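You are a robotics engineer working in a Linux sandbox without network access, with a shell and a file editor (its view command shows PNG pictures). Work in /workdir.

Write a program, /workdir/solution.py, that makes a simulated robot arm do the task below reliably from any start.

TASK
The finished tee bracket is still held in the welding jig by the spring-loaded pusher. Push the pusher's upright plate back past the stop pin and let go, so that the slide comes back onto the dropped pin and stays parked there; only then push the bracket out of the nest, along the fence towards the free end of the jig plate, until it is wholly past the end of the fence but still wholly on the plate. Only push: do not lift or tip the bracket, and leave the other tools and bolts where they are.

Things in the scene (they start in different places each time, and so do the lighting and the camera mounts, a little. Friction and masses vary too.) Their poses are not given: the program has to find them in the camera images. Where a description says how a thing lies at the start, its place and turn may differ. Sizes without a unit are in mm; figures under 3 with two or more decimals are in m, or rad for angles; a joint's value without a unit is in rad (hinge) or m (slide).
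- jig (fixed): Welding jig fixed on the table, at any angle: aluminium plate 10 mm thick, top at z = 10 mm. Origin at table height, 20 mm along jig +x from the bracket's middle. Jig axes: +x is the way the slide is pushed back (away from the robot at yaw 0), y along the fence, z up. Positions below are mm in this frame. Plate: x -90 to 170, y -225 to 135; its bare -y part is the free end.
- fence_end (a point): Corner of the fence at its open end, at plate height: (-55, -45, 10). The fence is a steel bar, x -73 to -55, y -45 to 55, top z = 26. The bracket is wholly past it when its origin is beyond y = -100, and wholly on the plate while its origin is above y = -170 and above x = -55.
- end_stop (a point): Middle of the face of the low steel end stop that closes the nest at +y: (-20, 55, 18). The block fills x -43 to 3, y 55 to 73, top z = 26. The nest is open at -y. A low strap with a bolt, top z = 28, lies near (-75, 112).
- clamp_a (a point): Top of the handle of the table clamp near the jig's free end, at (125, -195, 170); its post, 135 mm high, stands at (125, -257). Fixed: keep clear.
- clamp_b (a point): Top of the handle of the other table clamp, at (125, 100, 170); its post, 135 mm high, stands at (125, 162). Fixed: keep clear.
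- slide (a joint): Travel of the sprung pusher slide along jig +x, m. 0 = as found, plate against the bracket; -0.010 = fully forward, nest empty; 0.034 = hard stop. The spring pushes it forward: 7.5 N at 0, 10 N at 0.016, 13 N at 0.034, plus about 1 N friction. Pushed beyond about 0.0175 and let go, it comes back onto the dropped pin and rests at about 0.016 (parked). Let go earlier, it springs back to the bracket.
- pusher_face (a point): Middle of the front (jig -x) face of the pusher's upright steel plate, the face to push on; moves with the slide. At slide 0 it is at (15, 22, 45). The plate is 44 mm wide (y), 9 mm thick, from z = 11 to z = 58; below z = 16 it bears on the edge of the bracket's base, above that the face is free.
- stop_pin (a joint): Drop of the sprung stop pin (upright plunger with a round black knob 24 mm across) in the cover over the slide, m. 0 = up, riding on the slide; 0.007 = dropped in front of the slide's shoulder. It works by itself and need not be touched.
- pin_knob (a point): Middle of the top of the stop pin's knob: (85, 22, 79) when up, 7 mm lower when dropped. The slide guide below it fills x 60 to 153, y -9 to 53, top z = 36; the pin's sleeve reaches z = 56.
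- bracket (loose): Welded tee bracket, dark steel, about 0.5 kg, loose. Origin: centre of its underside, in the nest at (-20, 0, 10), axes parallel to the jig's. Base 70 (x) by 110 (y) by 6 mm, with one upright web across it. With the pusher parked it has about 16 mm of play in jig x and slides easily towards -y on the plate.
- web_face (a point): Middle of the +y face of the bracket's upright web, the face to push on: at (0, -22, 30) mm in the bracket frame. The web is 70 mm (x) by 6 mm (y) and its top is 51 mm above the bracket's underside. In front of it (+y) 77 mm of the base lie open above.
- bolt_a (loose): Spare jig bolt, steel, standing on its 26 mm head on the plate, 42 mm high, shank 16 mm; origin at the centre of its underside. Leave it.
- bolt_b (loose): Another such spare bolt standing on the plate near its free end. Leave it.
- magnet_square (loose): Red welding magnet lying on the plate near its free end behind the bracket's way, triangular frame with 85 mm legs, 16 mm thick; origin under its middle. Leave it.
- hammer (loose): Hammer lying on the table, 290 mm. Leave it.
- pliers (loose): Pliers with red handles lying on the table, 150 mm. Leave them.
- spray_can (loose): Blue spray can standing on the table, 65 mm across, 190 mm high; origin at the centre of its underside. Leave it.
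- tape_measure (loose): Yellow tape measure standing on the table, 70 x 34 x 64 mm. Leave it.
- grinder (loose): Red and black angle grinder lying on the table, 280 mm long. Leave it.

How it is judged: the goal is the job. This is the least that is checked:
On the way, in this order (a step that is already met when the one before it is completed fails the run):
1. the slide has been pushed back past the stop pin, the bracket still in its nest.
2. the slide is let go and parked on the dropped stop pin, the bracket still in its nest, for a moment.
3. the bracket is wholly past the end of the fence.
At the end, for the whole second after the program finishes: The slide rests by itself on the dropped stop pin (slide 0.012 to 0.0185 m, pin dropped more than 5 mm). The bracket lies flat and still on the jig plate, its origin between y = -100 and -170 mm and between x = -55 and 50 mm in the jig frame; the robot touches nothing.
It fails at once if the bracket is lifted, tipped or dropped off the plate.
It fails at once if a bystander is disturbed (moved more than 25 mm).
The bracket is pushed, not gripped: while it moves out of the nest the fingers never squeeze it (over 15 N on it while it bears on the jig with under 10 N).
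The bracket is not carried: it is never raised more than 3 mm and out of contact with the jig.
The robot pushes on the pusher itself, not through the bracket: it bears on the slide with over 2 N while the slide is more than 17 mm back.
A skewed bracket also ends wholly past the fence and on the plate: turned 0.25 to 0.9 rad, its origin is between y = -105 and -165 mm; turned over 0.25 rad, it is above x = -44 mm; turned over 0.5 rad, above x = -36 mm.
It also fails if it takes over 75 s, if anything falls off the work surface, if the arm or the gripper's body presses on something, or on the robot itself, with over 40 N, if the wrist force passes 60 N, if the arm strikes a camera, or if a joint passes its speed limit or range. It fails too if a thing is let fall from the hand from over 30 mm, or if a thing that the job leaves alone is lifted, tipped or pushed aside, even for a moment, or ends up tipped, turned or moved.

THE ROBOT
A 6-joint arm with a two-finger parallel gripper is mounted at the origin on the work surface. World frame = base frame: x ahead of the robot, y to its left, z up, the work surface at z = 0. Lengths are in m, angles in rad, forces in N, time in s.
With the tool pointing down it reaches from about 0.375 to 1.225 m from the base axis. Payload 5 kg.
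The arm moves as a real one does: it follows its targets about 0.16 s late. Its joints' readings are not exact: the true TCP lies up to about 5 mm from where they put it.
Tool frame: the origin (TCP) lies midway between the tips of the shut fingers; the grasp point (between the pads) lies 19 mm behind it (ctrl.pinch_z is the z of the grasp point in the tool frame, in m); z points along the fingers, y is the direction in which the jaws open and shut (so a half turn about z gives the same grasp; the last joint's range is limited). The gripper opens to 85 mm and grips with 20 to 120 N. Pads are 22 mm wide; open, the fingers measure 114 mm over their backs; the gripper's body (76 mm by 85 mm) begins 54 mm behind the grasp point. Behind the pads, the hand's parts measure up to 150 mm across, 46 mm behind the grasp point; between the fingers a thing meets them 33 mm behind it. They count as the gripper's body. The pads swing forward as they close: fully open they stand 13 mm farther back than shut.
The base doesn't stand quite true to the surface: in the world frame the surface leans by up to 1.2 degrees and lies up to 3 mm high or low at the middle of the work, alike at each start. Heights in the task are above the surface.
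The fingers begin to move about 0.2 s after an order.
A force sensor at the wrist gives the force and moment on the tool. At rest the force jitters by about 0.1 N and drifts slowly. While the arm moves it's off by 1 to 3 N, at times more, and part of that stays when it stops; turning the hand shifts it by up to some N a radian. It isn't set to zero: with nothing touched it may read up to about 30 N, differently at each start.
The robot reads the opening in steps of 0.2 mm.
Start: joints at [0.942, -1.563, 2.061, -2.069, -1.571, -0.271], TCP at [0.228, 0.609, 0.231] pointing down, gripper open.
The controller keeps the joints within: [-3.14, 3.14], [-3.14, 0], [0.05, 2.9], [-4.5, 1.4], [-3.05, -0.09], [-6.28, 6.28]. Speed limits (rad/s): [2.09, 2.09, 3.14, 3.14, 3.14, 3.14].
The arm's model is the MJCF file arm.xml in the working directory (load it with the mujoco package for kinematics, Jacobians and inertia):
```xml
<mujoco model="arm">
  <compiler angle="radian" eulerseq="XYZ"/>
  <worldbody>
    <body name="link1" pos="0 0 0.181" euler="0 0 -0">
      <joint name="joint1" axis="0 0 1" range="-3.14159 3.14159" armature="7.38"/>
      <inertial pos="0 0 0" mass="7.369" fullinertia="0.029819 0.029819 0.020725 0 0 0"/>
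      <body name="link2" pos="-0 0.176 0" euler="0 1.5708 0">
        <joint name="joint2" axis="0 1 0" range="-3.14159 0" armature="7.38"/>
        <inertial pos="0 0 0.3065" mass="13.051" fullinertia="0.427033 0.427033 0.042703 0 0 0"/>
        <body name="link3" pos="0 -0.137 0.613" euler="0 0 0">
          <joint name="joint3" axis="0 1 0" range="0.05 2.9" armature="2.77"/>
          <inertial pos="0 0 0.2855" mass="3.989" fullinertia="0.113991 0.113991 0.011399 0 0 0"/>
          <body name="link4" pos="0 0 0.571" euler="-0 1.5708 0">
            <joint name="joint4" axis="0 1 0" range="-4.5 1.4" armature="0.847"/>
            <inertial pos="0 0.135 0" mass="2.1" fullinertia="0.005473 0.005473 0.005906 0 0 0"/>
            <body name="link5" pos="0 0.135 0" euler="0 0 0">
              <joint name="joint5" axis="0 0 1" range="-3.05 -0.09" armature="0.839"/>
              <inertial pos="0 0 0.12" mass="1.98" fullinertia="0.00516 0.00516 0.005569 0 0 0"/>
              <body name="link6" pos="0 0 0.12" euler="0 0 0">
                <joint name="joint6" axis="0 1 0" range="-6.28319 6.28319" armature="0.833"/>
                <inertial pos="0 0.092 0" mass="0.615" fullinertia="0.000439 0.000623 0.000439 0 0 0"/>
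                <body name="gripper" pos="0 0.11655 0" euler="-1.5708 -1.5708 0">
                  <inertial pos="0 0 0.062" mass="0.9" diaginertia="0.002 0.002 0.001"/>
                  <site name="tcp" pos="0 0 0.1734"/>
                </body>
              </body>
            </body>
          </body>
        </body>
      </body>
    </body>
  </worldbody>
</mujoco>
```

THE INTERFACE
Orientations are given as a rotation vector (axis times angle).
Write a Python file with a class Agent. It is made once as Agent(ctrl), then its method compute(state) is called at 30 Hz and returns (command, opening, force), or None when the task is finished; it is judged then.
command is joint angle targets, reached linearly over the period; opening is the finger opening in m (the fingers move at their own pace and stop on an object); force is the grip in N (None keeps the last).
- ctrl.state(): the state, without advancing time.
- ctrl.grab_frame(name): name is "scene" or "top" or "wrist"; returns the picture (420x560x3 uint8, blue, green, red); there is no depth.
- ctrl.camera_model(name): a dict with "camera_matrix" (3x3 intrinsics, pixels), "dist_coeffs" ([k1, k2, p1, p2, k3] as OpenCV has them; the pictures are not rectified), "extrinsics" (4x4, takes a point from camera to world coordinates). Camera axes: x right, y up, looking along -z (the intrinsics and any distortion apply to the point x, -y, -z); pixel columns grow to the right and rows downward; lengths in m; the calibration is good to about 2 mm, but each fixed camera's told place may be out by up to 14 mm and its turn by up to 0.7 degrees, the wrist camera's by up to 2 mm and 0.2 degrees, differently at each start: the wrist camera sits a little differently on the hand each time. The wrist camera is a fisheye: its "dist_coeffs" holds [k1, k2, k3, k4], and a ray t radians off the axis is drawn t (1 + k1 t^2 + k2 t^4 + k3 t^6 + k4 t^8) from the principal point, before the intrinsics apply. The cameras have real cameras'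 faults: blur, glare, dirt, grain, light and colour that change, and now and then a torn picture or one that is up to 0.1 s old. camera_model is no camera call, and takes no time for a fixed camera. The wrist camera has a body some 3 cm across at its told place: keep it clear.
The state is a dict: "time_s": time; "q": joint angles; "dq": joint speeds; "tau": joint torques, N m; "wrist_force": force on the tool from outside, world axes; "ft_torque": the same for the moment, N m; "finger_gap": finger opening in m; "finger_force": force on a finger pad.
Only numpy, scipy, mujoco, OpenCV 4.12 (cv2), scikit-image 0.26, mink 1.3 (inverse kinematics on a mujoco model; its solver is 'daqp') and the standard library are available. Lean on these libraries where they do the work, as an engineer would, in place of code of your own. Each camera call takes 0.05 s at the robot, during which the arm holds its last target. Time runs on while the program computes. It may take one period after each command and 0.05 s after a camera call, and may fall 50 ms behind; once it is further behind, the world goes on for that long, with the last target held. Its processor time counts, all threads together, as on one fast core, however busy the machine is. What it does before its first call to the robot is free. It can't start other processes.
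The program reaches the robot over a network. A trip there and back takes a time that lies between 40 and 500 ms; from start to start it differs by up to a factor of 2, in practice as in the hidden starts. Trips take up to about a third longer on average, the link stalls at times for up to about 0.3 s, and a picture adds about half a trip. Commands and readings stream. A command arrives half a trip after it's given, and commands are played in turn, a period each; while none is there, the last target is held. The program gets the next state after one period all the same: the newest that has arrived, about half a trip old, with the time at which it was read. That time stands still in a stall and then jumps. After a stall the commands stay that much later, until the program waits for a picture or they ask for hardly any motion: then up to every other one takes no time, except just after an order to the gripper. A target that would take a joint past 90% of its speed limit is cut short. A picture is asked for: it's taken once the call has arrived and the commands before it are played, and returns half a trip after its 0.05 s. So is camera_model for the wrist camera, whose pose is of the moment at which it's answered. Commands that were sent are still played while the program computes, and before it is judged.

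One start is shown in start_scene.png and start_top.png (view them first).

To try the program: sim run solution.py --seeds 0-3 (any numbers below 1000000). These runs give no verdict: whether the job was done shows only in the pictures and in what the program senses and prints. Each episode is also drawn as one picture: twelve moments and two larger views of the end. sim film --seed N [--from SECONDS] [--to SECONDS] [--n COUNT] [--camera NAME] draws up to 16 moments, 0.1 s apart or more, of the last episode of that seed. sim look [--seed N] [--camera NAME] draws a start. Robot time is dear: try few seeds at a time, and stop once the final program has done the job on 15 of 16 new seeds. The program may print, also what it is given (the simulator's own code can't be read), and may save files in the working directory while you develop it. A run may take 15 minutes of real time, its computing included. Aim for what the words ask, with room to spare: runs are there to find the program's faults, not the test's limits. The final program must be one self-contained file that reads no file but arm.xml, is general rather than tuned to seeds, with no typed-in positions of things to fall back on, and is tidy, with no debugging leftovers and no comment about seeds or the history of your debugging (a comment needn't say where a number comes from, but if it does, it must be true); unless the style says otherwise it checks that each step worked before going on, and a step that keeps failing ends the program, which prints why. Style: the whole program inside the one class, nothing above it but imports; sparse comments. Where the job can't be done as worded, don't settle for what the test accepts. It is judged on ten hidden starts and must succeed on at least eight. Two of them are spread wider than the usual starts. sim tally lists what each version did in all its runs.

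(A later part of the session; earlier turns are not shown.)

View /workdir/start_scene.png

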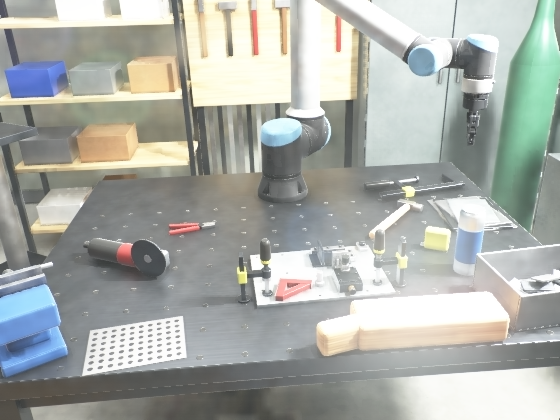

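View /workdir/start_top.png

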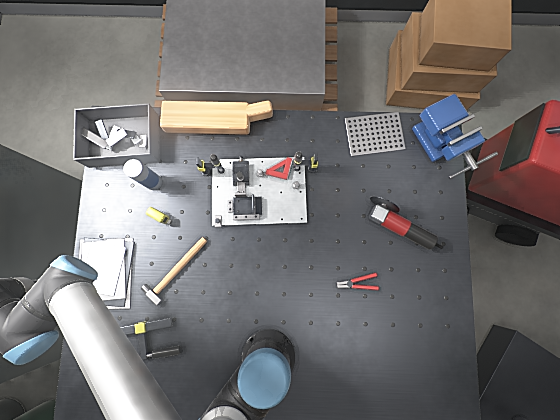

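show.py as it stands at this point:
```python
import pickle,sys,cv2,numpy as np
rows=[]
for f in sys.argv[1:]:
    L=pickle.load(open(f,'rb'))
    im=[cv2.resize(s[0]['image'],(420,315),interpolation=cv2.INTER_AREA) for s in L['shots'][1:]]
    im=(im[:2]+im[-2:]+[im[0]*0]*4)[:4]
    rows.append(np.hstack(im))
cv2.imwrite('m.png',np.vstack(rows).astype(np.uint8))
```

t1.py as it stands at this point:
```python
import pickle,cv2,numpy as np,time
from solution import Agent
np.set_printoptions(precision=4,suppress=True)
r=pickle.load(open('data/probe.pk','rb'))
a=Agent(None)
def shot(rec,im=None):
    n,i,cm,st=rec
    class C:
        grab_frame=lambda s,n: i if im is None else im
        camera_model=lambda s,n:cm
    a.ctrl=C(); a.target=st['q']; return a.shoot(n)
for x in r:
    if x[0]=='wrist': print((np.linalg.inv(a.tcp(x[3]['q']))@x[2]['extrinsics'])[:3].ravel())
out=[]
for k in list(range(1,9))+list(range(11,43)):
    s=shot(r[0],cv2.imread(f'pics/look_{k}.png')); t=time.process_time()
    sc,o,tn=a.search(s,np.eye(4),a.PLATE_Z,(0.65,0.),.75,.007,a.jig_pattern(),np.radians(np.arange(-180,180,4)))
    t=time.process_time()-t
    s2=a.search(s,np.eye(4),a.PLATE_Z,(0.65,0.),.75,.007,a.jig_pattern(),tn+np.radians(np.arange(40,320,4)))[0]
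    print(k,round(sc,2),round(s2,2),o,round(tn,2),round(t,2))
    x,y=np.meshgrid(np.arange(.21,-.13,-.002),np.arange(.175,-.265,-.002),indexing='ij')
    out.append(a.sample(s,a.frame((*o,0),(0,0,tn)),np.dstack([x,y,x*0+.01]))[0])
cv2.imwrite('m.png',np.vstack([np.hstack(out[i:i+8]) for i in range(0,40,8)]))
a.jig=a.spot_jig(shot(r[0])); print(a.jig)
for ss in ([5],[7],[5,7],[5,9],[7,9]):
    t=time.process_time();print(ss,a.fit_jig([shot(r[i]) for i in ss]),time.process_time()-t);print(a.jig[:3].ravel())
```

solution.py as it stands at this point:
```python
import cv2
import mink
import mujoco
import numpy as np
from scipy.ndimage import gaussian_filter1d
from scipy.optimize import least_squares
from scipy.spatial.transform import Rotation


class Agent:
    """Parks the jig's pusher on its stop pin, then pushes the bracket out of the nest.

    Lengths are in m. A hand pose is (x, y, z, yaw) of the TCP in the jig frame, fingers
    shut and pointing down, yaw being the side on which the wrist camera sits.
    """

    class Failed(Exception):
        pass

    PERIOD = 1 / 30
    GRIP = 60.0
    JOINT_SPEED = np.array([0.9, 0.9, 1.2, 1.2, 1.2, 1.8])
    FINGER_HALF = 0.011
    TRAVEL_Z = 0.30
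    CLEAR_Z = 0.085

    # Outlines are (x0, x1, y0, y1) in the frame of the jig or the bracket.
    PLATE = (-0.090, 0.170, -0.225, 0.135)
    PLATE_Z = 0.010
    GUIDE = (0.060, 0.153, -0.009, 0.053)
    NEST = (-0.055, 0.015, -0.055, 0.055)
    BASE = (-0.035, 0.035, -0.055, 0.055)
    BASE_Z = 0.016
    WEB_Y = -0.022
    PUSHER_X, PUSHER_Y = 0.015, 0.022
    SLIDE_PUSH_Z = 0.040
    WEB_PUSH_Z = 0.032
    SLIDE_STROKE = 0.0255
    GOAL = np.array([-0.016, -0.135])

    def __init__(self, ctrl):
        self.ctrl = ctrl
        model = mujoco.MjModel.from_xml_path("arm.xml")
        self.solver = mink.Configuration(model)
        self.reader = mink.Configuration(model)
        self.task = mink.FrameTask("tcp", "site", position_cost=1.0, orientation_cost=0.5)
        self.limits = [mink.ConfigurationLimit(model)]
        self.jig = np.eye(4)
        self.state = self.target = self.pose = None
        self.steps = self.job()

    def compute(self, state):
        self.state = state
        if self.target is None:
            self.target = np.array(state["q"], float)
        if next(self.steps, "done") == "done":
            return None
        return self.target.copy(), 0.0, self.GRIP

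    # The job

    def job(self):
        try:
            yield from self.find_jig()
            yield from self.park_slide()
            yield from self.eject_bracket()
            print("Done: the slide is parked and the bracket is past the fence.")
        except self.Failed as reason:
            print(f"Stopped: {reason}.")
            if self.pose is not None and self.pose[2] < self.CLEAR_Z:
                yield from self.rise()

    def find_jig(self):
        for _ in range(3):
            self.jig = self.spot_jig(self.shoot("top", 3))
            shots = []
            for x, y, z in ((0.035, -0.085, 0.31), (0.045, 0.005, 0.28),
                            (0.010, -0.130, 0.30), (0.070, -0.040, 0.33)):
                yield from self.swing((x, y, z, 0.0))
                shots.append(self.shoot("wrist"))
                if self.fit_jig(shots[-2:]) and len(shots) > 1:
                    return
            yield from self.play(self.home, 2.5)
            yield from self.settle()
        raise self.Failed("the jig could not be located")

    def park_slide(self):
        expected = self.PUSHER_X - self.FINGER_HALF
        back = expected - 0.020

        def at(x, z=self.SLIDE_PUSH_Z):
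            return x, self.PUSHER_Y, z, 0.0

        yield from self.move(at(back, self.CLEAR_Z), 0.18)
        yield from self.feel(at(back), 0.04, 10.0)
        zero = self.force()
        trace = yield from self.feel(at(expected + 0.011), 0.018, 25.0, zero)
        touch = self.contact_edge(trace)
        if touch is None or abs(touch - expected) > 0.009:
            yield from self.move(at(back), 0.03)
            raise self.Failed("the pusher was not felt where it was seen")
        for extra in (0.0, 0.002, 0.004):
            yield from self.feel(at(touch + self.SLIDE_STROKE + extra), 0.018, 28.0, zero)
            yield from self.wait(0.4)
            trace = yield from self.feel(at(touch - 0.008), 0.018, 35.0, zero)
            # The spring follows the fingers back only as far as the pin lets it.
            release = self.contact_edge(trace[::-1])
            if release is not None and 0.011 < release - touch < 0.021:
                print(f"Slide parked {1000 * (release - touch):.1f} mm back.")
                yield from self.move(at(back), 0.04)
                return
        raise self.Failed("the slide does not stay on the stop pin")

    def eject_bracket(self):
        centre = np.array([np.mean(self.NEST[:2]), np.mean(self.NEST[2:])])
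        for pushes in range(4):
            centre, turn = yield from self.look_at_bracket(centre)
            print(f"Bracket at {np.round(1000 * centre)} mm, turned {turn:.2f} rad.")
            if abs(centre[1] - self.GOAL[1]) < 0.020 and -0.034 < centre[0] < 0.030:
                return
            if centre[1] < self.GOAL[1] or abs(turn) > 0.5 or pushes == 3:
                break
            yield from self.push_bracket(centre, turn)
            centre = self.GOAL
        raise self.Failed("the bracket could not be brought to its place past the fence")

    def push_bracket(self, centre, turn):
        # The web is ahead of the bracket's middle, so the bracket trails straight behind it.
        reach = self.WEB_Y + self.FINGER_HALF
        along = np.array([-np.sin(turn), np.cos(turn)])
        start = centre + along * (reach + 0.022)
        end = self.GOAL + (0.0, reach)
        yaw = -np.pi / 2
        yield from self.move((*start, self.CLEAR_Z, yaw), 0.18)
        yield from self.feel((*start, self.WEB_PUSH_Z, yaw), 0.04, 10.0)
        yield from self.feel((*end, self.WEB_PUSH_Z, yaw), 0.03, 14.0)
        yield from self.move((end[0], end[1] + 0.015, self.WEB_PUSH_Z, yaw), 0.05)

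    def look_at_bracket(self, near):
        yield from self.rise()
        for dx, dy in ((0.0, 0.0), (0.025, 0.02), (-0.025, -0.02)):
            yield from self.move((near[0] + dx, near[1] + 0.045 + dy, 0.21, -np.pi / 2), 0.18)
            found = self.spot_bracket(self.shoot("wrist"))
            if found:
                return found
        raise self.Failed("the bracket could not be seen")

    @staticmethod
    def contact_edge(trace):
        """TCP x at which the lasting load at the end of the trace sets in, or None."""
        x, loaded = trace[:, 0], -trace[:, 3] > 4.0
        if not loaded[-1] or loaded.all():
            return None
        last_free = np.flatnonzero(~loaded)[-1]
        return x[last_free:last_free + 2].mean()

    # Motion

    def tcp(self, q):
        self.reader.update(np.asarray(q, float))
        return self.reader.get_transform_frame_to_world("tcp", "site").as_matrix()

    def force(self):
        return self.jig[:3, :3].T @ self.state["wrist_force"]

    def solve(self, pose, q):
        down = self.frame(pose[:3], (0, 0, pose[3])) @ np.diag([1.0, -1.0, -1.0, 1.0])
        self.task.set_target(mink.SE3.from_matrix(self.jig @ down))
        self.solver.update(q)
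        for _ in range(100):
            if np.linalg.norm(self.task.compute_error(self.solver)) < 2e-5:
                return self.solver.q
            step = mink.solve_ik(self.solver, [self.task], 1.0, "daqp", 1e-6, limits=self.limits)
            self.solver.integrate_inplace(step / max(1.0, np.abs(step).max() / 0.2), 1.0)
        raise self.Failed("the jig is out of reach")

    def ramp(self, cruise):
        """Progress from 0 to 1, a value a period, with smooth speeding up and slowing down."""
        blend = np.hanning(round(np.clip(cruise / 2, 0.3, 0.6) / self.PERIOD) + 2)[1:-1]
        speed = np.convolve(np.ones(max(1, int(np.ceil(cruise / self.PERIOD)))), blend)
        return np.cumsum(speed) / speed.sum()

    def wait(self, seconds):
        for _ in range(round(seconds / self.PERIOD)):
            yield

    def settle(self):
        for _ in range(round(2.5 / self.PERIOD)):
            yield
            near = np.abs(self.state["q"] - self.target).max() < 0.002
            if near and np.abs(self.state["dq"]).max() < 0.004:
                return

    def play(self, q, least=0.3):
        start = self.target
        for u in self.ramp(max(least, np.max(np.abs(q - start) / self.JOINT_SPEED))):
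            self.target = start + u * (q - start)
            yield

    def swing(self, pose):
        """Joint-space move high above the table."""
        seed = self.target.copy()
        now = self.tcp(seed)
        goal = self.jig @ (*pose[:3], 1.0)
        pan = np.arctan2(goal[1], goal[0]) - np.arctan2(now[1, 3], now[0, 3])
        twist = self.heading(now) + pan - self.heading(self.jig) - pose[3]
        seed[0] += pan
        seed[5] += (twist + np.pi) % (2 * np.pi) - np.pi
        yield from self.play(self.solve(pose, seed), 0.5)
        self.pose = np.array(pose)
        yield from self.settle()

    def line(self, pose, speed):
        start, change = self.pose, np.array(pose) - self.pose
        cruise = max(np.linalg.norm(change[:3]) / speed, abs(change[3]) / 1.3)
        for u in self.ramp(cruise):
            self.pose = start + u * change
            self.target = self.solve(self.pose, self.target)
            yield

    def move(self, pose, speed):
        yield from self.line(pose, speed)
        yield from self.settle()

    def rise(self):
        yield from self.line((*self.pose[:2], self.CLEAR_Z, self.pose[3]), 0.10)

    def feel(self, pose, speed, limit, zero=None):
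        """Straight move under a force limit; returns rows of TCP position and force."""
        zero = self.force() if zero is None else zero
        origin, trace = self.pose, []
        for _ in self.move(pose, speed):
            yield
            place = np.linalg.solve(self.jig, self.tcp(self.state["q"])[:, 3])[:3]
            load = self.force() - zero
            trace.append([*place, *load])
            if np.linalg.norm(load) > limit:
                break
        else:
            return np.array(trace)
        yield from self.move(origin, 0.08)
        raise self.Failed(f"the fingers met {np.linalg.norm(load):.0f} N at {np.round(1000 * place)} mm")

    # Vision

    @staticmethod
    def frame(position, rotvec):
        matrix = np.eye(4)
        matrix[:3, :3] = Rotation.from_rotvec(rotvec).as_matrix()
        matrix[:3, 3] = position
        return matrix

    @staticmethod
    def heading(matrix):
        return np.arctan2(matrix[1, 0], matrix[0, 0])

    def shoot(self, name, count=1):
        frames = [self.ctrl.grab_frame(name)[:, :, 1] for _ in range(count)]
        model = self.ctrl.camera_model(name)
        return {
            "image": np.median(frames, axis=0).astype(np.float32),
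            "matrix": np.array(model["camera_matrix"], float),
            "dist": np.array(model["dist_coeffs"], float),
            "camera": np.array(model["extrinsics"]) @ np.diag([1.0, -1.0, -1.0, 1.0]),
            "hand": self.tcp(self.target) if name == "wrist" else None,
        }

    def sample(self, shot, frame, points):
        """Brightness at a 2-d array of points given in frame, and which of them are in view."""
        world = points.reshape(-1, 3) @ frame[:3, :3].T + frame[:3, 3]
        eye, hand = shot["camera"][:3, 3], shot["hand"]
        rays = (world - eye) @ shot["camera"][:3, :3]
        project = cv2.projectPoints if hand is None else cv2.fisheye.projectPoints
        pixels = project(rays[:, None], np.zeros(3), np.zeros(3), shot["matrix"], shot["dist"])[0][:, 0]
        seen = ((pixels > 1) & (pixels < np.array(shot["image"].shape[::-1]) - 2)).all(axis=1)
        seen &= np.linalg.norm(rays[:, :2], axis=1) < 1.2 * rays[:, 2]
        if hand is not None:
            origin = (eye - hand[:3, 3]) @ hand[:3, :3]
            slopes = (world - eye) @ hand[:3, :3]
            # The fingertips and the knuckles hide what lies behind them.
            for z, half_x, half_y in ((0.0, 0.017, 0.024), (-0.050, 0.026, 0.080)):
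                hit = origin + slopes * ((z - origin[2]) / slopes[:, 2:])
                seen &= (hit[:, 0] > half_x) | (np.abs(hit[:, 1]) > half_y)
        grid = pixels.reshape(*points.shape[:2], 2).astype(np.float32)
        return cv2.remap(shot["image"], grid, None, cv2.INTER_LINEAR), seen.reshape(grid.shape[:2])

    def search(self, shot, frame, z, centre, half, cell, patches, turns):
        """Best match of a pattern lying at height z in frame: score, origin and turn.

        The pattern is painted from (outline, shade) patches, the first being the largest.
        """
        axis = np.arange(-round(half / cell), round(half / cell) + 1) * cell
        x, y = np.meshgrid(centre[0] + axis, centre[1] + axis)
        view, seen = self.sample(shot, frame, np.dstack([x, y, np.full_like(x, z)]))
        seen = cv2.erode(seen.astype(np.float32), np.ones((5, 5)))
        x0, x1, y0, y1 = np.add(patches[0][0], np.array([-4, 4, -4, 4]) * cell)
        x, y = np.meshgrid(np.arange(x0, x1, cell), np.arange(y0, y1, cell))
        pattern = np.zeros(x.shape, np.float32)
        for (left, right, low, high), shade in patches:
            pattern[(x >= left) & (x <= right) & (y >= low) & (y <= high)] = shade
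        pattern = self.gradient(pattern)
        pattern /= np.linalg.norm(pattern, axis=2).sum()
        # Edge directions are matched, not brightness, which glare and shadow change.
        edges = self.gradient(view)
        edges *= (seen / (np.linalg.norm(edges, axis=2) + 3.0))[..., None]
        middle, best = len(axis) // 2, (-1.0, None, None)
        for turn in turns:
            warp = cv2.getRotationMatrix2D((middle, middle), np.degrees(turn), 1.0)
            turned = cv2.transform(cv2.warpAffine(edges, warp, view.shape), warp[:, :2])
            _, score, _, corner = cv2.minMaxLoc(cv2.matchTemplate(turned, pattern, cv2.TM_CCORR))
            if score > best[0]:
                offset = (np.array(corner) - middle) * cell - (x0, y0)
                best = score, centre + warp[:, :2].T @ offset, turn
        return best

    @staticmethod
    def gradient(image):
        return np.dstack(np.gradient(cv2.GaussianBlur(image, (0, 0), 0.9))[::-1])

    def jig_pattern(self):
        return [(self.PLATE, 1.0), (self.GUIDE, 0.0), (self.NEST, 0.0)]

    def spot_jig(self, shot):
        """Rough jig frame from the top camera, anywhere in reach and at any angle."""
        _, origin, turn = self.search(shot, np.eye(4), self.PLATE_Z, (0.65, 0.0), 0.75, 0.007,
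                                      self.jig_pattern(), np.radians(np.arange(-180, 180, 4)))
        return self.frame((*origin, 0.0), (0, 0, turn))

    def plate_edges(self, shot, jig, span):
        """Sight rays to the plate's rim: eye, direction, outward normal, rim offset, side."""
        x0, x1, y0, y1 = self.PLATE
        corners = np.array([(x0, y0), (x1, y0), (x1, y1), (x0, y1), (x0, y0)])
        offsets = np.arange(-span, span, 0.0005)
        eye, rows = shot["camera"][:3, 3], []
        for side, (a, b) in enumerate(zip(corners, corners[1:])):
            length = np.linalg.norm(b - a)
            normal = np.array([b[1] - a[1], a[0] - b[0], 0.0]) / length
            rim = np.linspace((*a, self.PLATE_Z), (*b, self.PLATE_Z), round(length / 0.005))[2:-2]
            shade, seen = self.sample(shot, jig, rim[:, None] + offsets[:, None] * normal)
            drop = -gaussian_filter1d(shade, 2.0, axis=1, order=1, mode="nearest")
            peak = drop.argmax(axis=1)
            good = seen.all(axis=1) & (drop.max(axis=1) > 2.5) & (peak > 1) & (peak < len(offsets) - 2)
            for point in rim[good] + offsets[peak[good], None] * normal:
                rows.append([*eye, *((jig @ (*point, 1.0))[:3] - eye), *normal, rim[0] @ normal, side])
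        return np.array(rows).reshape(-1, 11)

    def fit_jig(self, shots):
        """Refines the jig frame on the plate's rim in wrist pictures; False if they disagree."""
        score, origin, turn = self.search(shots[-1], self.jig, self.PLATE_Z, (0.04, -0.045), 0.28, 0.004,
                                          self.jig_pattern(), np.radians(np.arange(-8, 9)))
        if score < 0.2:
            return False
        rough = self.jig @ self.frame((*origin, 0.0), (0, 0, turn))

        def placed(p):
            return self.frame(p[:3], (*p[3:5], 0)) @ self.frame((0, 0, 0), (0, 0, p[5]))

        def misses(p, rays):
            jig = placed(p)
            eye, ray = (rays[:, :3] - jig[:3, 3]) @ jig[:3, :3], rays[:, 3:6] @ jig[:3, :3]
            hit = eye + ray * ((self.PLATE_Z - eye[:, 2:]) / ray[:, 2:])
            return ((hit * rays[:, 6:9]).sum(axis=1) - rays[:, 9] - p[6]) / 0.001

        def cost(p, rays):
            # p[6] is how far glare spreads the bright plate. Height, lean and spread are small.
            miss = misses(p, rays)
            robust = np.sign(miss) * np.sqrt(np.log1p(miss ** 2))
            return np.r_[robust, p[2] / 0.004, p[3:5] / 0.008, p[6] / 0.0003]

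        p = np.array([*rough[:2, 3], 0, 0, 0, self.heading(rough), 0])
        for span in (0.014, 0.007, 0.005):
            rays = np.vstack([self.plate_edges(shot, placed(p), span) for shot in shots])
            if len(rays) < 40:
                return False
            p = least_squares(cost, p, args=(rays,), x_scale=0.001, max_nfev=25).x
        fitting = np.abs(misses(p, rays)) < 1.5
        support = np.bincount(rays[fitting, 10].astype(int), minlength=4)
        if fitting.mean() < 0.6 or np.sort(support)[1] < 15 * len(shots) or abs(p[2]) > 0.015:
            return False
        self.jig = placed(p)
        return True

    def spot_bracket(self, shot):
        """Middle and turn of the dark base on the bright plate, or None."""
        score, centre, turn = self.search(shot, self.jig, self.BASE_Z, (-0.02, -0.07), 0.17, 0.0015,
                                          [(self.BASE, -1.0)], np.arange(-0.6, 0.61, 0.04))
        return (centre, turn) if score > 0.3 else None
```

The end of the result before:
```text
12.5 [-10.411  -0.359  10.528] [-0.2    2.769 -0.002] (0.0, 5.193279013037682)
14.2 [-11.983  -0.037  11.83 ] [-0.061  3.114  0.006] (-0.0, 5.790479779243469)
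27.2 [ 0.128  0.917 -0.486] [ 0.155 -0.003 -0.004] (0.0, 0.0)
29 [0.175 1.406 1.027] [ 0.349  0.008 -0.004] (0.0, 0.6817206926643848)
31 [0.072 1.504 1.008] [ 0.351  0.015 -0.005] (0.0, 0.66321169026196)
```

```bash
cd /workdir; python - <<'E'
s=open('solution.py').read()
def between(a,b,new):
    global s
    i=s.index(a); j=s.index(b,i); s=s[:i]+new+s[j:]
s=s.replace("    TRAVEL_Z = 0.30\n","")
s=s.replace("    CLEAR_Z = 0.085\n","    CLEAR_Z = 0.085\n    SURVEY = ((0.035, -0.085, 0.31), (0.040, 0.005, 0.30), (0.020, -0.130, 0.30), (0.065, -0.040, 0.34))\n")
s=s.replace("GOAL = np.array([-0.016, -0.135])","GOAL = np.array([-0.019, -0.134])").replace("SLIDE_PUSH_Z = 0.040","SLIDE_PUSH_Z = 0.042")
s=s.replace("        self.steps = self.job()","        self.way_out = []\n        self.steps = self.job()")
between("            if self.pose is not None and self.pose[2]","    def eject_bracket",'''            yield from self.withdraw()

    def find_jig(self):
        for camera in ("top", "scene", "top"):
            if not self.spot_jig(self.shoot(camera, 3)):
                continue
            home, shots = self.target, []
            for view in self.SURVEY:
                yield from self.swing((*view, 0.0))
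                shot = self.shoot("wrist")
                if self.align_jig(shot) and self.fit_jig([shot]):
                    shots.append(shot)
                    if len(shots) > 1 and self.fit_jig(shots[-2:]):
                        return
            yield from self.play(home)
            yield from self.settle()
        raise self.Failed("the jig could not be located")

    def park_slide(self):
        def at(x):
            return x, self.PUSHER_Y, self.SLIDE_PUSH_Z, 0.0

        expected = self.PUSHER_X - self.FINGER_HALF
        yield from self.lower(at(expected - 0.020))
        zero = self.force()
        trace = yield from self.feel(at(expected + 0.011), 0.016, 30.0, zero)
        touch = self.contact_edge(trace)
        if touch is None or abs(touch - expected) > 0.009:
            raise self.Failed("the pusher was not felt where it was seen")
        for extra in (0.0, 0.002, 0.004):
            yield from self.feel(at(touch + self.SLIDE_STROKE + extra), 0.016, 32.0, zero)
            yield from self.wait(0.4)
            trace = yield from self.feel(at(touch - 0.006), 0.016, np.inf, zero)
            # The spring follows the fingers back only as far as the pin lets it.
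            release = self.contact_edge(trace[::-1])
            if release is not None and 0.010 < release - touch < 0.022:
                print(f"Slide parked {1000 * (release - touch):.1f} mm back.")
                yield from self.withdraw()
                return
        raise self.Failed("the slide does not stay on the stop pin")

''')
between("        yield from self.move((*start, self.CLEAR_Z, yaw)","        for dx, dy in",'''        yield from self.lower((*start, self.WEB_PUSH_Z, yaw))
        yield from self.feel((*end, self.WEB_PUSH_Z, yaw), 0.03, 18.0, self.force())
        self.way_out = [(end[0], end[1] + 0.015, z, yaw) for z in (self.WEB_PUSH_Z, self.CLEAR_Z)]
        yield from self.withdraw()

    def look_at_bracket(self, near):
''')
between("        x, loaded = trace","    # Motion",'''        x, loaded = trace[:, 0], -trace[:, 3] > 4.5
        first = np.argmin(np.cumsum(np.where(loaded, 1, -1))) + 1
        if first > len(x) - 5 or loaded[:first].mean() > 0.3 or loaded[first:].mean() < 0.7:
            return None
        return x[first - 1:first + 1].mean()

''')
between("    def rise(self)","    # Vision",'''    def lower(self, pose):
        above = (*pose[:2], self.CLEAR_Z, pose[3])
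        yield from self.move(above, 0.18)
        self.way_out = [above]
        yield from self.feel(pose, 0.04, 12.0, self.force())
        self.way_out = [pose, above]

    def withdraw(self):
        while self.way_out:
            yield from self.line(self.way_out.pop(0), 0.08)

    def feel(self, pose, speed, limit, zero):
        """Straight move under a force limit; returns rows of TCP position and force."""
        trace = []
        for _ in self.move(pose, speed):
            yield
            place = np.linalg.solve(self.jig, self.tcp(self.state["q"])[:, 3])[:3]
            load = self.force() - zero
            if np.linalg.norm(load) > limit:
                raise self.Failed(f"the fingers met {np.linalg.norm(load):.0f} N at {np.round(1000 * place)} mm")
            trace.append([*place, *load])
        return np.array(trace)

''')
s=s.replace("def play(self, q, least=0.3):","def play(self, q):").replace("self.ramp(max(least, np.max(","self.ramp(max(0.5, np.max(").replace("self.play(self.solve(pose, seed), 0.5)","self.play(self.solve(pose, seed))")
between("    def jig_pattern","    def plate_edges",'''    def spot_jig(self, shot):
        """Sets a rough jig frame from a fixed camera, at any angle; False if none is in reach."""
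        score, origin, turn = self.search(shot, np.eye(4), self.PLATE_Z, (0.65, 0.0), 0.70, 0.007,
                                          self.JIG_PATTERN, np.radians(np.arange(-180, 180, 4)))
        self.jig = self.frame((*origin, 0.0), (0, 0, turn))
        return score > 0.2 and 0.35 < np.linalg.norm(origin) < 1.1

    def align_jig(self, shot):
        """Corrects the rough jig frame from a wrist picture; False if the jig is not in it."""
        score, origin, turn = self.search(shot, self.jig, self.PLATE_Z, (0.04, -0.045), 0.34, 0.004,
                                          self.JIG_PATTERN, np.radians(np.arange(-180, 180, 2)))
        if score > 0.25:
            self.jig = self.jig @ self.frame((*origin, 0.0), (0, 0, turn))
        return score > 0.25

''')
between("        score, origin, turn = self.search(shots[-1]","        def placed","\n")
s=s.replace("[*rough[:2, 3], 0, 0, 0, self.heading(rough), 0]","[*self.jig[:2, 3], 0, 0, 0, self.heading(self.jig), 0]")
s=s.replace("    BASE = (","    JIG_PATTERN = ((PLATE, 1.0), (GUIDE, 0.0), (NEST, 0.0))\n    BASE = (")
open('solution.py','w').write(s)
E
for s in 0 1 2 3 4 5 11 18; do sim look --seed $s --camera scene; done | tail -1
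cat > t2.py <<'E'
exec(open('t1.py').read().split("for x in r:")[0])
A=np.radians(np.arange(-180,180,4))
for k in range(43,51):
    s=shot(r[1],cv2.imread(f'pics/look_{k}.png'))
    print(k,a.search(s,np.eye(4),a.PLATE_Z,(0.65,0.),.7,.007,a.JIG_PATTERN,A))
import glob
L=pickle.load(open(sorted(glob.glob('data/run_*'))[0],'rb'))
for fl in (0,np.pi):
    a.jig=L['jig']@a.frame((.02+.08*(fl>0),-.02-.09*(fl>0),0),(0,0,fl+.1)); t=time.process_time()
    print(a.align_jig(L['shots'][1][0]),time.process_time()-t,a.fit_jig([L['shots'][1][0]]),a.jig[:3,3],a.heading(a.jig))
E
python t2.py; cat solution.py log_tail.py > dev.py; sim run dev.py --seeds 11,18,1,2
```

```text
picture: /workdir/pics/look_50.png
43 (0.5447332262992859, array([0.4783, 0.1159]), np.float64(-0.4188790204786391))
44 (0.4761127531528473, array([0.4655, 0.2037]), np.float64(-0.13962634015954636))
45 (0.5353124141693115, array([ 0.5028, -0.0163]), np.float64(0.06981317007977318))
46 (0.5025259852409363, array([0.4871, 0.1073]), np.float64(0.2792526803190927))
47 (0.5586313605308533, array([0.523, 0.106]), np.float64(0.0))
48 (0.5926191806793213, array([0.5034, 0.0894]), np.float64(-0.20943951023931956))
49 (0.4901461899280548, array([0.5017, 0.1072]), np.float64(-0.3490658503988659))
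50 (0.5032832622528076, array([0.5011, 0.167 ]), np.float64(-0.3490658503988659))
True 0.46960796199999955 True [0.5034 0.1105 0.0003] -0.40499651305524015
True 0.4253383460000002 True [0.5034 0.1105 0.0003] -0.40487691774578616
seed 11: ran (40.91 s, 1.4 s of it while the program computed)
  peaks (forces smoothed over 0.04 s; joint_speed as a share of its limit): {'wrist_N': 16.23, 'joint_speed': 0.43}
  printed:
     t=0.0 search 0.47 [0.5131 0.108 ] -0.419
     t=4.1 search 0.6 [0.0043 0.0028] 0.035
     fit True [ 0.5145  0.1063 -0.0012] [ 0.006  -0.0119] -0.3948
     t=6.6 search 0.61 [ 0.002 -0.   ] 0.0
     fit True [ 0.5146  0.106  -0.0009] [ 0.0048 -0.0124] -0.3945
     fit True [ 0.5148  0.1061 -0.0003] [ 0.0067 -0.0122] -0.3949
     t=12.2 feel [-0.016   0.022   0.0421] peak [1.  0.4 0.7]
     t=15.1 feel [0.0143 0.022  0.0419] peak [10.6  1.3 10. ]
     edge 0.004952747190763932
     t=16.9 feel [0.0297 0.0221 0.0419] peak [12.1  1.3 11.4]
     t=20.3 feel [-0.0009  0.022   0.042 ] peak [12.1  0.8 11.4]
     edge 0.02146130828737795
    Slide parked 16.5 mm back.
     t=24.1 search 0.8 [-0.0195  0.0015] 0.0
    Bracket at [-20.   1.] mm, turned 0.00 rad.
     t=29.1 feel [-0.0195  0.0125  0.032 ] peak [0.7 1.  0.6]
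     t=35.4 feel [-0.0191 -0.1448  0.032 ] peak [0.6 6.8 1.7]
     t=38.6 search 0.82 [-0.0195 -0.1335] 0.0
    Bracket at [ -19. -134.] mm, turned 0.00 rad.
    Done: the slide is parked and the bracket is past the fence.
    data/run_14840930.pk
seed 18: ran (37.11 s, 1.21 s of it while the program computed)
  peaks (forces smoothed over 0.04 s; joint_speed as a share of its limit): {'wrist_N': 16.78, 'joint_speed': 0.42}
  printed:
     t=0.0 search 0.53 [0.534 0.155] -0.349
     t=3.4 search 0.44 [-0.01  -0.008] 0.0
     fit True [ 0.5215  0.1494 -0.0011] [ 0.0079 -0.0055] -0.3519
     t=5.5 search 0.44 [ 0.002 -0.   ] 0.0
     fit True [ 0.5213  0.1483 -0.0005] [ 0.0012 -0.0112] -0.3503
     fit True [0.5215 0.1485 0.0008] [ 0.0059 -0.0134] -0.3506
     t=10.6 feel [-0.016   0.022   0.0421] peak [0.7 0.6 0.6]
     t=13.3 feel [0.0143 0.022  0.0419] peak [10.4  1.7 10.9]
     edge 0.004908108804281967
     t=14.9 feel [0.0297 0.0221 0.042 ] peak [11.6  2.  12.1]
     t=18.1 feel [-0.0009  0.022   0.042 ] peak [11.8  1.2 12.1]
     edge 0.021211425215365995
    Slide parked 16.3 mm back.
     t=21.7 search 0.49 [-0.0195  0.0015] 0.0
    Bracket at [-20.   1.] mm, turned 0.00 rad.
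     t=26.0 feel [-0.0195  0.0125  0.0321] peak [0.7 0.6 0.8]
     t=32.2 feel [-0.0191 -0.1448  0.032 ] peak [0.9 1.6 1.7]
     t=35.2 search 0.53 [-0.0195 -0.135 ] 0.0
    Bracket at [ -19. -135.] mm, turned 0.00 rad.
    Done: the slide is parked and the bracket is past the fence.
    data/run_14839492.pk
seed 1: ran (37.84 s, 1.18 s of it while the program computed)
  peaks (forces smoothed over 0.04 s; joint_speed as a share of its limit): {'wrist_N': 17.46, 'joint_speed': 0.43}
  printed:
     t=0.0 search 0.58 [0.4968 0.2268] -0.209
     t=3.4 search 0.42 [ 0.006 -0.02 ] 0.0
     fit True [ 0.4973  0.2047 -0.001 ] [ 0.0051 -0.0167] -0.2006
     t=5.6 search 0.45 [ 0.002 -0.   ] 0.0
     fit True [ 0.4973  0.2042 -0.0007] [ 0.0036 -0.0165] -0.2009
     fit True [ 0.4974  0.2044 -0.0003] [ 0.0065 -0.0183] -0.2008
     t=10.8 feel [-0.016   0.022   0.0421] peak [0.6 0.6 0.7]
     t=13.5 feel [0.0143 0.022  0.0419] peak [10.9  1.5 12. ]
     edge 0.004335464476153574
     t=15.2 feel [0.0292 0.0221 0.042 ] peak [12.3  1.2 13.4]
     t=18.4 feel [-0.0015  0.022   0.042 ] peak [12.   1.3 13.3]
     edge 0.020754043843045966
    Slide parked 16.4 mm back.
     t=22.1 search 0.48 [-0.018  0.   ] 0.0
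    Bracket at [-18.   0.] mm, turned 0.00 rad.
     t=26.5 feel [-0.018   0.011   0.0321] peak [0.8 0.5 0.9]
     t=32.8 feel [-0.0191 -0.1448  0.0319] peak [1.3 1.8 1.4]
     t=35.8 search 0.53 [-0.021 -0.135] 0.0
    Bracket at [ -21. -135.] mm, turned 0.00 rad.
    Done: the slide is parked and the bracket is past the fence.
    data/run_14841449.pk
seed 2: ran (41.13 s, 1.18 s of it while the program computed)
  peaks (forces smoothed over 0.04 s; joint_speed as a share of its limit): {'wrist_N': 16.7, 'joint_speed': 0.43}
  printed:
     t=0.0 search 0.72 [ 0.558 -0.034] 0.0
     t=4.2 search 0.59 [-0.018 -0.   ] 0.0
     fit True [ 0.5375 -0.0356 -0.0045] [ 0.0041 -0.0184] -0.0011
     t=6.6 search 0.6 [ 0.002 -0.   ] 0.0
     fit True [ 0.5372 -0.0357 -0.0047] [ 0.0025 -0.0151] -0.0011
     fit True [ 0.5375 -0.0357 -0.0039] [ 0.0032 -0.0171] -0.0016
     t=12.3 feel [-0.016   0.022   0.0421] peak [0.6 0.5 0.7]
     t=15.2 feel [0.0145 0.022  0.0419] peak [11.   0.6 10.6]
     edge 0.005279416879592904
     t=17.0 feel [0.0302 0.022  0.0419] peak [12.   0.5 12.3]
     t=20.4 feel [-0.0006  0.022   0.042 ] peak [12.   1.1 12.3]
     edge 0.02160590907554494
    Slide parked 16.3 mm back.
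     t=24.2 search 0.73 [-0.0195  0.0015] 0.0
    Bracket at [-20.   1.] mm, turned 0.00 rad.
     t=29.1 feel [-0.0195  0.0125  0.0321] peak [0.9 1.  0.6]
     t=35.5 feel [-0.0191 -0.1448  0.0319] peak [1.  1.6 1.7]
     t=38.8 search 0.76 [-0.0195 -0.1335] 0.0
    Bracket at [ -19. -134.] mm, turned 0.00 rad.
    Done: the slide is parked and the bracket is past the fence.
    data/run_14848254.pk
seed 1 drawn, picture: /workdir/pics/film_6_1.png
seed 2 drawn, picture: /workdir/pics/film_6_2.png
seed 11 drawn, picture: /workdir/pics/film_6_11.png
seed 18 drawn, picture: /workdir/pics/film_6_18.png
4 run
```

```bash
cd /workdir; python show.py data/run_148*.pk; python -c "
import pickle,glob,numpy as np
np.set_printoptions(precision=1,suppress=True,linewidth=150)
L=pickle.load(open('data/run_14840930.pk','rb'))
print((L['traces'][5]*[1e3,1e3,1e3,1,1,1])[25:50])"
```

View /workdir/m.png

```text
[[-19.5   7.6  32.   -0.2   0.2  -0.1]
 [-19.5   6.9  32.   -0.1   0.3   0.2]
 [-19.5   5.9  32.   -0.6   0.5  -0.2]
 [-19.5   5.   32.   -0.2   0.2   0. ]
 [-19.5   4.1  32.   -0.1  -0.2  -0.1]
 [-19.5   3.1  32.   -0.1   0.3  -0.3]
 [-19.5   2.4  32.   -0.3  -0.1  -0.6]
 [-19.5   1.5  32.   -0.2   0.2  -0.5]
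 [-19.5   0.6  32.   -0.2   0.2  -0.7]
 [-19.5  -0.6  32.   -0.    0.   -0.3]
 [-19.4  -1.6  32.    0.    0.1  -0.2]
 [-19.4  -2.3  32.   -0.1   0.3  -0.4]
 [-19.4  -3.3  32.   -0.   -0.2  -0.3]
 [-19.4  -4.5  32.   -0.    0.1  -0.2]
 [-19.4  -5.5  32.   -0.2   0.5  -0.5]
 [-19.4  -6.2  32.   -0.1   0.2  -0.2]
 [-19.4  -7.   32.   -0.1   0.3   0.1]
 [-19.4  -8.   32.   -0.3   0.4  -0.7]
 [-19.4  -8.5  32.   -0.2   0.5  -0.4]
 [-19.4  -9.2  32.    0.3   0.8  -0.1]
 [-19.4 -10.2  32.   -0.2   6.8  -0.5]
 [-19.4 -12.4  32.   -0.1   1.2  -0.6]
 [-19.4 -13.4  32.   -0.3   1.1  -0.6]
 [-19.4 -14.4  32.   -0.1   1.2  -1.3]
 [-19.4 -15.4  32.   -0.    1.2  -1.4]]
```

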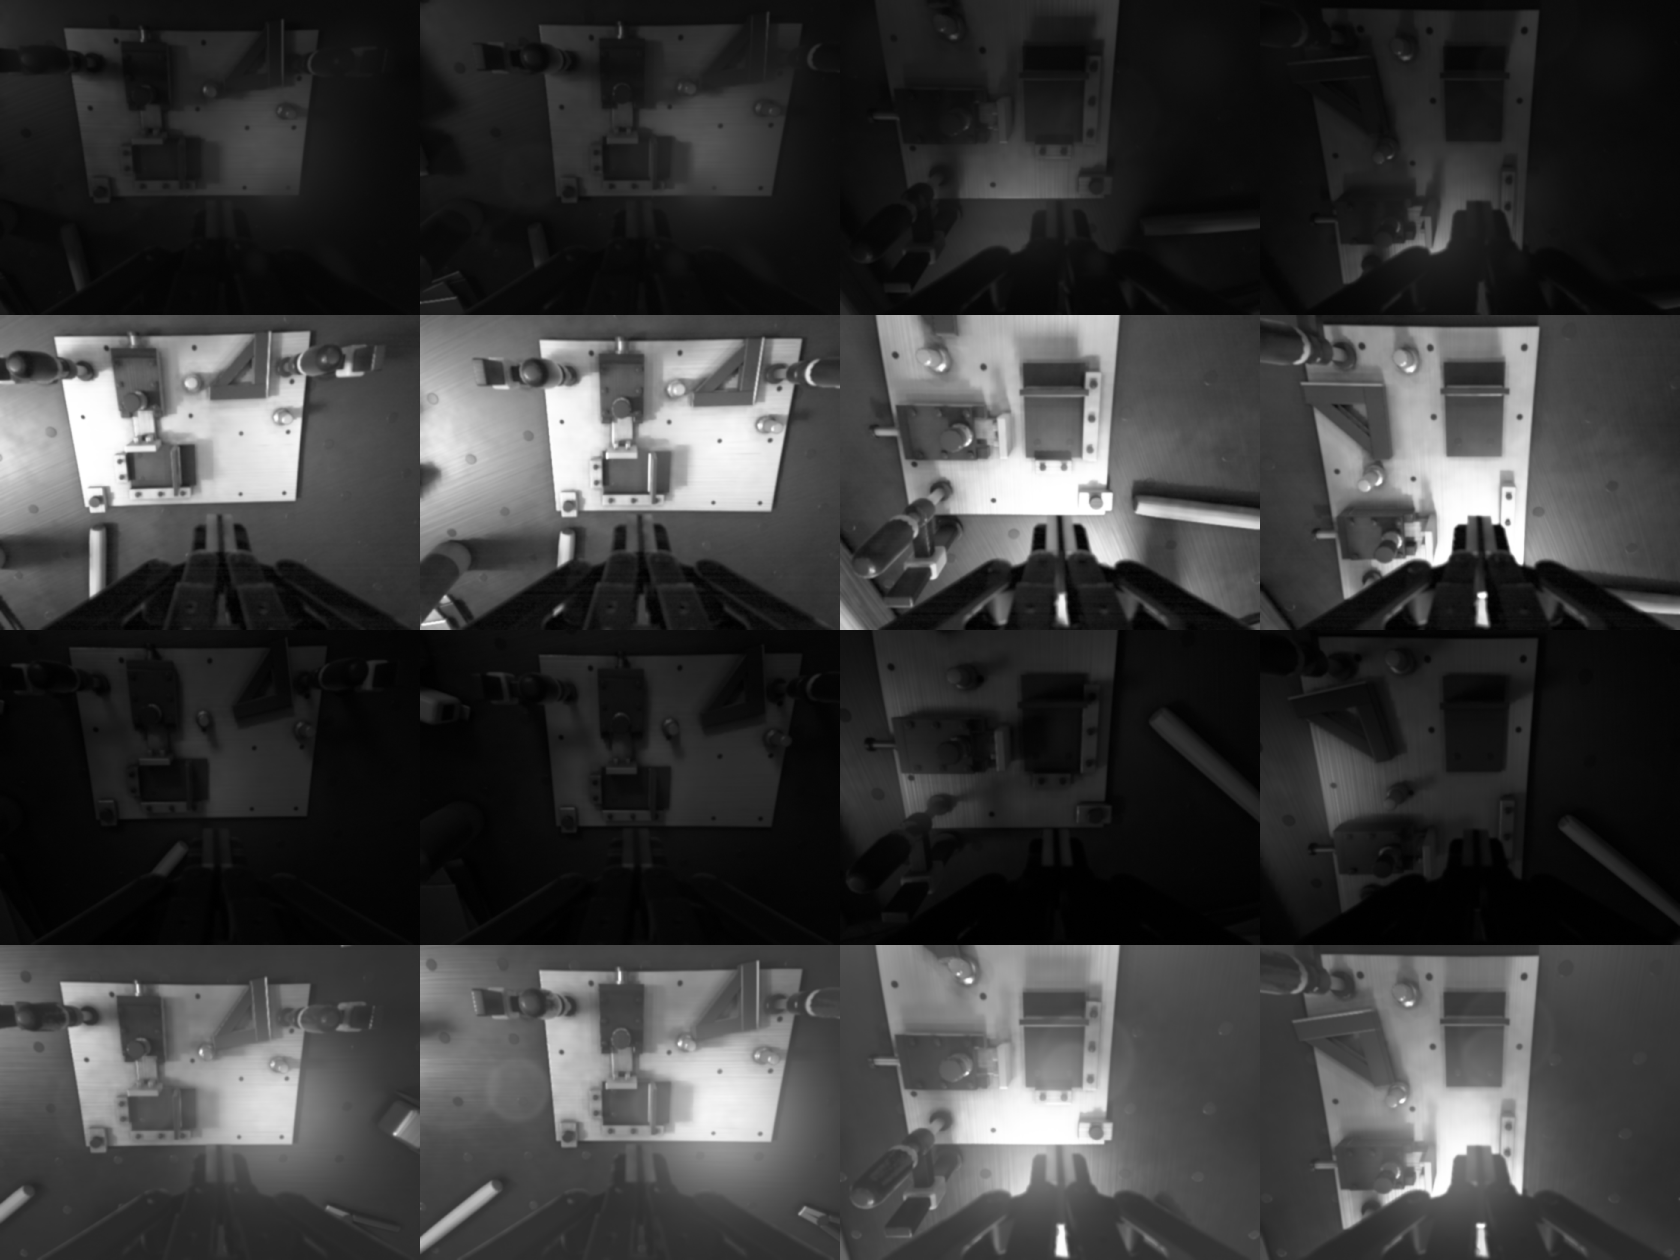

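```bash
cd /workdir; python - <<'E'
s=open('solution.py').read()
s=s.replace('''        frames = [self.ctrl.grab_frame(name)[:, :, 1] for _ in range(count)]
''','''        green = np.median([self.ctrl.grab_frame(name)[:, :, 1] for _ in range(count)], axis=0)
        contrast = max(np.ptp(np.percentile(green, (5, 92))), 10.0)
''').replace('np.median(frames, axis=0).astype(np.float32)','(green * 200 / contrast).astype(np.float32)')
s=s.replace('''        start = centre + along * (reach + 0.022)
''','''        start, touch = centre + along * (reach + 0.020), centre + along * (reach - 0.004)
''').replace('''        yield from self.feel((*end, self.WEB_PUSH_Z, yaw), 0.03, 18.0, self.force())
''','''        zero = self.force()
        yield from self.feel((*touch, self.WEB_PUSH_Z, yaw), 0.014, 18.0, zero)
        yield from self.feel((*end, self.WEB_PUSH_Z, yaw), 0.03, 18.0, zero)
''')
open('solution.py','w').write(s)
E
cat > t3.py <<'E'
import pickle,glob,cv2,numpy as np
from solution import Agent
np.set_printoptions(precision=1,suppress=True,linewidth=170)
a=Agent(None); rng=np.random.default_rng(0)
def deg(s,mode):
    im=s['image'].copy()
    if mode=='dark': im=np.round(im*.5)
    if mode=='noise': im=im+rng.normal(0,im.std()*.25,im.shape)
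    if mode=='blur': im=cv2.GaussianBlur(im,(0,0),2.5)
    if mode=='bright': im=np.clip(im*330/np.percentile(im,88),0,255)
    if mode=='torn': im[130:]=np.roll(im[130:],14,1)
    return dict(s,image=(im*200/max(np.ptp(np.percentile(im,(5,92))),10)).astype(np.float32))
for f in sorted(glob.glob('data/run_*'))[1:]:
    L=pickle.load(open(f,'rb')); J=L['jig']
    for mode in ('none','dark','noise','blur','bright','torn'):
        a.jig=J@a.frame((.02,-.02,0),(0,0,.05)); S=[deg(s[0],mode) for s in L['shots'][1:]]
        ok=[a.align_jig(S[0]),a.fit_jig(S[:1]),a.align_jig(S[1]),a.fit_jig(S[1:2]),a.fit_jig(S[:2])]
        e=(np.linalg.inv(J)@a.jig)[:3,3]*1e3; a.jig=J
        b=[a.spot_bracket(x) for x in S[2:]]
        print(f[-8:],mode,np.array(ok,int),e,[x and (x[0]*1e3,round(float(x[1]),2)) for x in b])
# reach at any angle
q0=np.array([0.942,-1.563,2.061,-2.069,-1.571,-0.271]); worst=0; lo=np.full(6,9.);hi=-lo; zmin=9
for xy in ((.45,.3),(.45,-.2),(.7,.25),(.7,-.2)):
  for yaw in np.arange(-3.1,3.2,.775):
    a.jig=a.frame((*xy,0),(0,0,yaw)); a.target=q0.copy(); Q=[]
    def run(g):
        for _ in g: a.state=dict(q=a.target,dq=np.zeros(6),wrist_force=np.zeros(3)); Q.append(a.target.copy())
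    a.state=dict(q=q0,dq=np.zeros(6),wrist_force=np.zeros(3))
    for v in a.SURVEY: run(a.swing((*v,0.)))
    zmin=min(zmin,min(a.tcp(q)[2,3] for q in Q))
    run(a.lower((-.016,.022,.042,0)));run(a.withdraw());run(a.move((-.02,.045,.21,-np.pi/2),.18));run(a.push_bracket(np.array([-.02,0]),0))
    Q=np.array(Q); worst=max(worst,(abs(np.diff(Q,axis=0))*30/[2.09,2.09,3.14,3.14,3.14,3.14]).max()); lo=np.minimum(lo,Q.min(0));hi=np.maximum(hi,Q.max(0))
print(worst,lo,hi,zmin)
E
python t3.py
```

```text
39492.pk none [1 1 1 1 1] [ 0.2 -0.2  0.2] [(array([-19.5,   0. ]), 0.0), (array([ -19.5, -135. ]), 0.0)]
39492.pk dark [1 1 1 1 1] [ 0.2 -0.1  0. ] [(array([-19.5,   0. ]), 0.0), (array([ -19.5, -135. ]), 0.0)]
39492.pk noise [1 1 1 1 1] [ 0.1 -0.1 -0.1] [(array([-19.5,   0. ]), 0.0), (array([ -19.5, -135. ]), 0.0)]
39492.pk blur [1 1 1 1 1] [ 0.  -0.1 -0.3] [(array([-19.5,   0. ]), 0.0), (array([ -19.5, -135. ]), 0.0)]
39492.pk bright [1 1 1 1 1] [-0.1  0.   0.4] [(array([-19.5,  -1.5]), 0.0), (array([ -19.5, -136.5]), 0.0)]
39492.pk torn [1 1 1 1 1] [ -0.2 -16.6  -0.5] [(array([-33.,  -0.]), 0.0), (array([ -26.8, -134.8]), 0.12)]
40930.pk none [1 1 1 1 1] [-0.  0. -0.] [(array([-19.5,   1.5]), 0.0), (array([ -19.5, -133.5]), 0.0)]
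40930.pk dark [1 1 1 1 1] [ 0.  0. -0.] [(array([-19.5,   1.5]), 0.0), (array([ -19.5, -133.5]), 0.0)]
40930.pk noise [1 1 1 1 1] [-0.1 -0.1 -0.4] [(array([-19.5,   1.5]), 0.0), (array([ -19.5, -133.5]), 0.0)]
40930.pk blur [1 1 1 1 1] [-0.  -0.1 -0.3] [(array([-19.5,   1.5]), 0.0), (array([ -19.5, -133.5]), 0.0)]
40930.pk bright [1 1 1 1 1] [-0.1 -0.   1.2] [(array([-19.5,   1.5]), 0.0), (array([ -19.5, -136.5]), 0.0)]
40930.pk torn [1 1 1 1 1] [ -0.5 -16.6  -0.6] [(array([-33. ,   1.5]), 0.0), (array([ -25.9, -133.8]), 0.16)]
41449.pk none [1 1 1 1 1] [0.  0.  0.1] [(array([-18.,   0.]), 0.0), (array([ -21., -135.]), 0.0)]
41449.pk dark [1 1 1 1 1] [0.1 0.  0.2] [(array([-18.,   0.]), 0.0), (array([ -21., -135.]), 0.0)]
41449.pk noise [1 1 1 1 1] [0.2 0.1 0.4] [(array([-18.,   0.]), 0.0), (array([ -21., -135.]), 0.0)]
41449.pk blur [1 1 1 1 1] [ 0.1 -0.1  0.2] [(array([-18.,   0.]), 0.0), (array([ -21., -135.]), 0.0)]
41449.pk bright [1 1 1 1 1] [ 0.1 -0.1  0.2] [(array([-18.,   0.]), 0.0), (array([ -21., -135.]), 0.0)]
41449.pk torn [1 1 1 1 1] [ -0.3 -16.6   0.1] [(array([-30.,   0.]), 0.0), (array([ -26.8, -134.8]), 0.12)]
48254.pk none [1 1 1 1 1] [ 0.  -0.  -0.1] [(array([-19.5,   1.5]), 0.0), (array([ -19.5, -133.5]), 0.0)]
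48254.pk dark [1 1 1 1 1] [ 0.  -0.   0.1] [(array([-19.5,   1.5]), 0.0), (array([ -19.5, -133.5]), 0.0)]
48254.pk noise [1 1 1 1 1] [-0.1  0.1 -0.4] [(array([-19.5,   1.5]), 0.0), (array([ -19.5, -133.5]), 0.0)]
48254.pk blur [1 1 1 1 1] [-0.   0.  -0.1] [(array([-19.5,   1.5]), 0.0), (array([ -19.5, -133.5]), 0.0)]
48254.pk bright [1 1 1 1 1] [0.1 0.5 1.4] [(array([-21.,   0.]), 0.0), (array([ -19.5, -136.5]), 0.0)]
48254.pk torn [1 1 1 1 1] [ -0.4 -16.6  -0.7] [(array([-33. ,   1.5]), 0.0), (array([ -27. , -133.3]), 0.12)]
0.5721942815346477 [-1.1 -2.2  1.6 -2.5 -1.6 -3.2] [ 0.9 -1.   2.7 -1.7 -1.6  4.4] 0.23130795437072676
```

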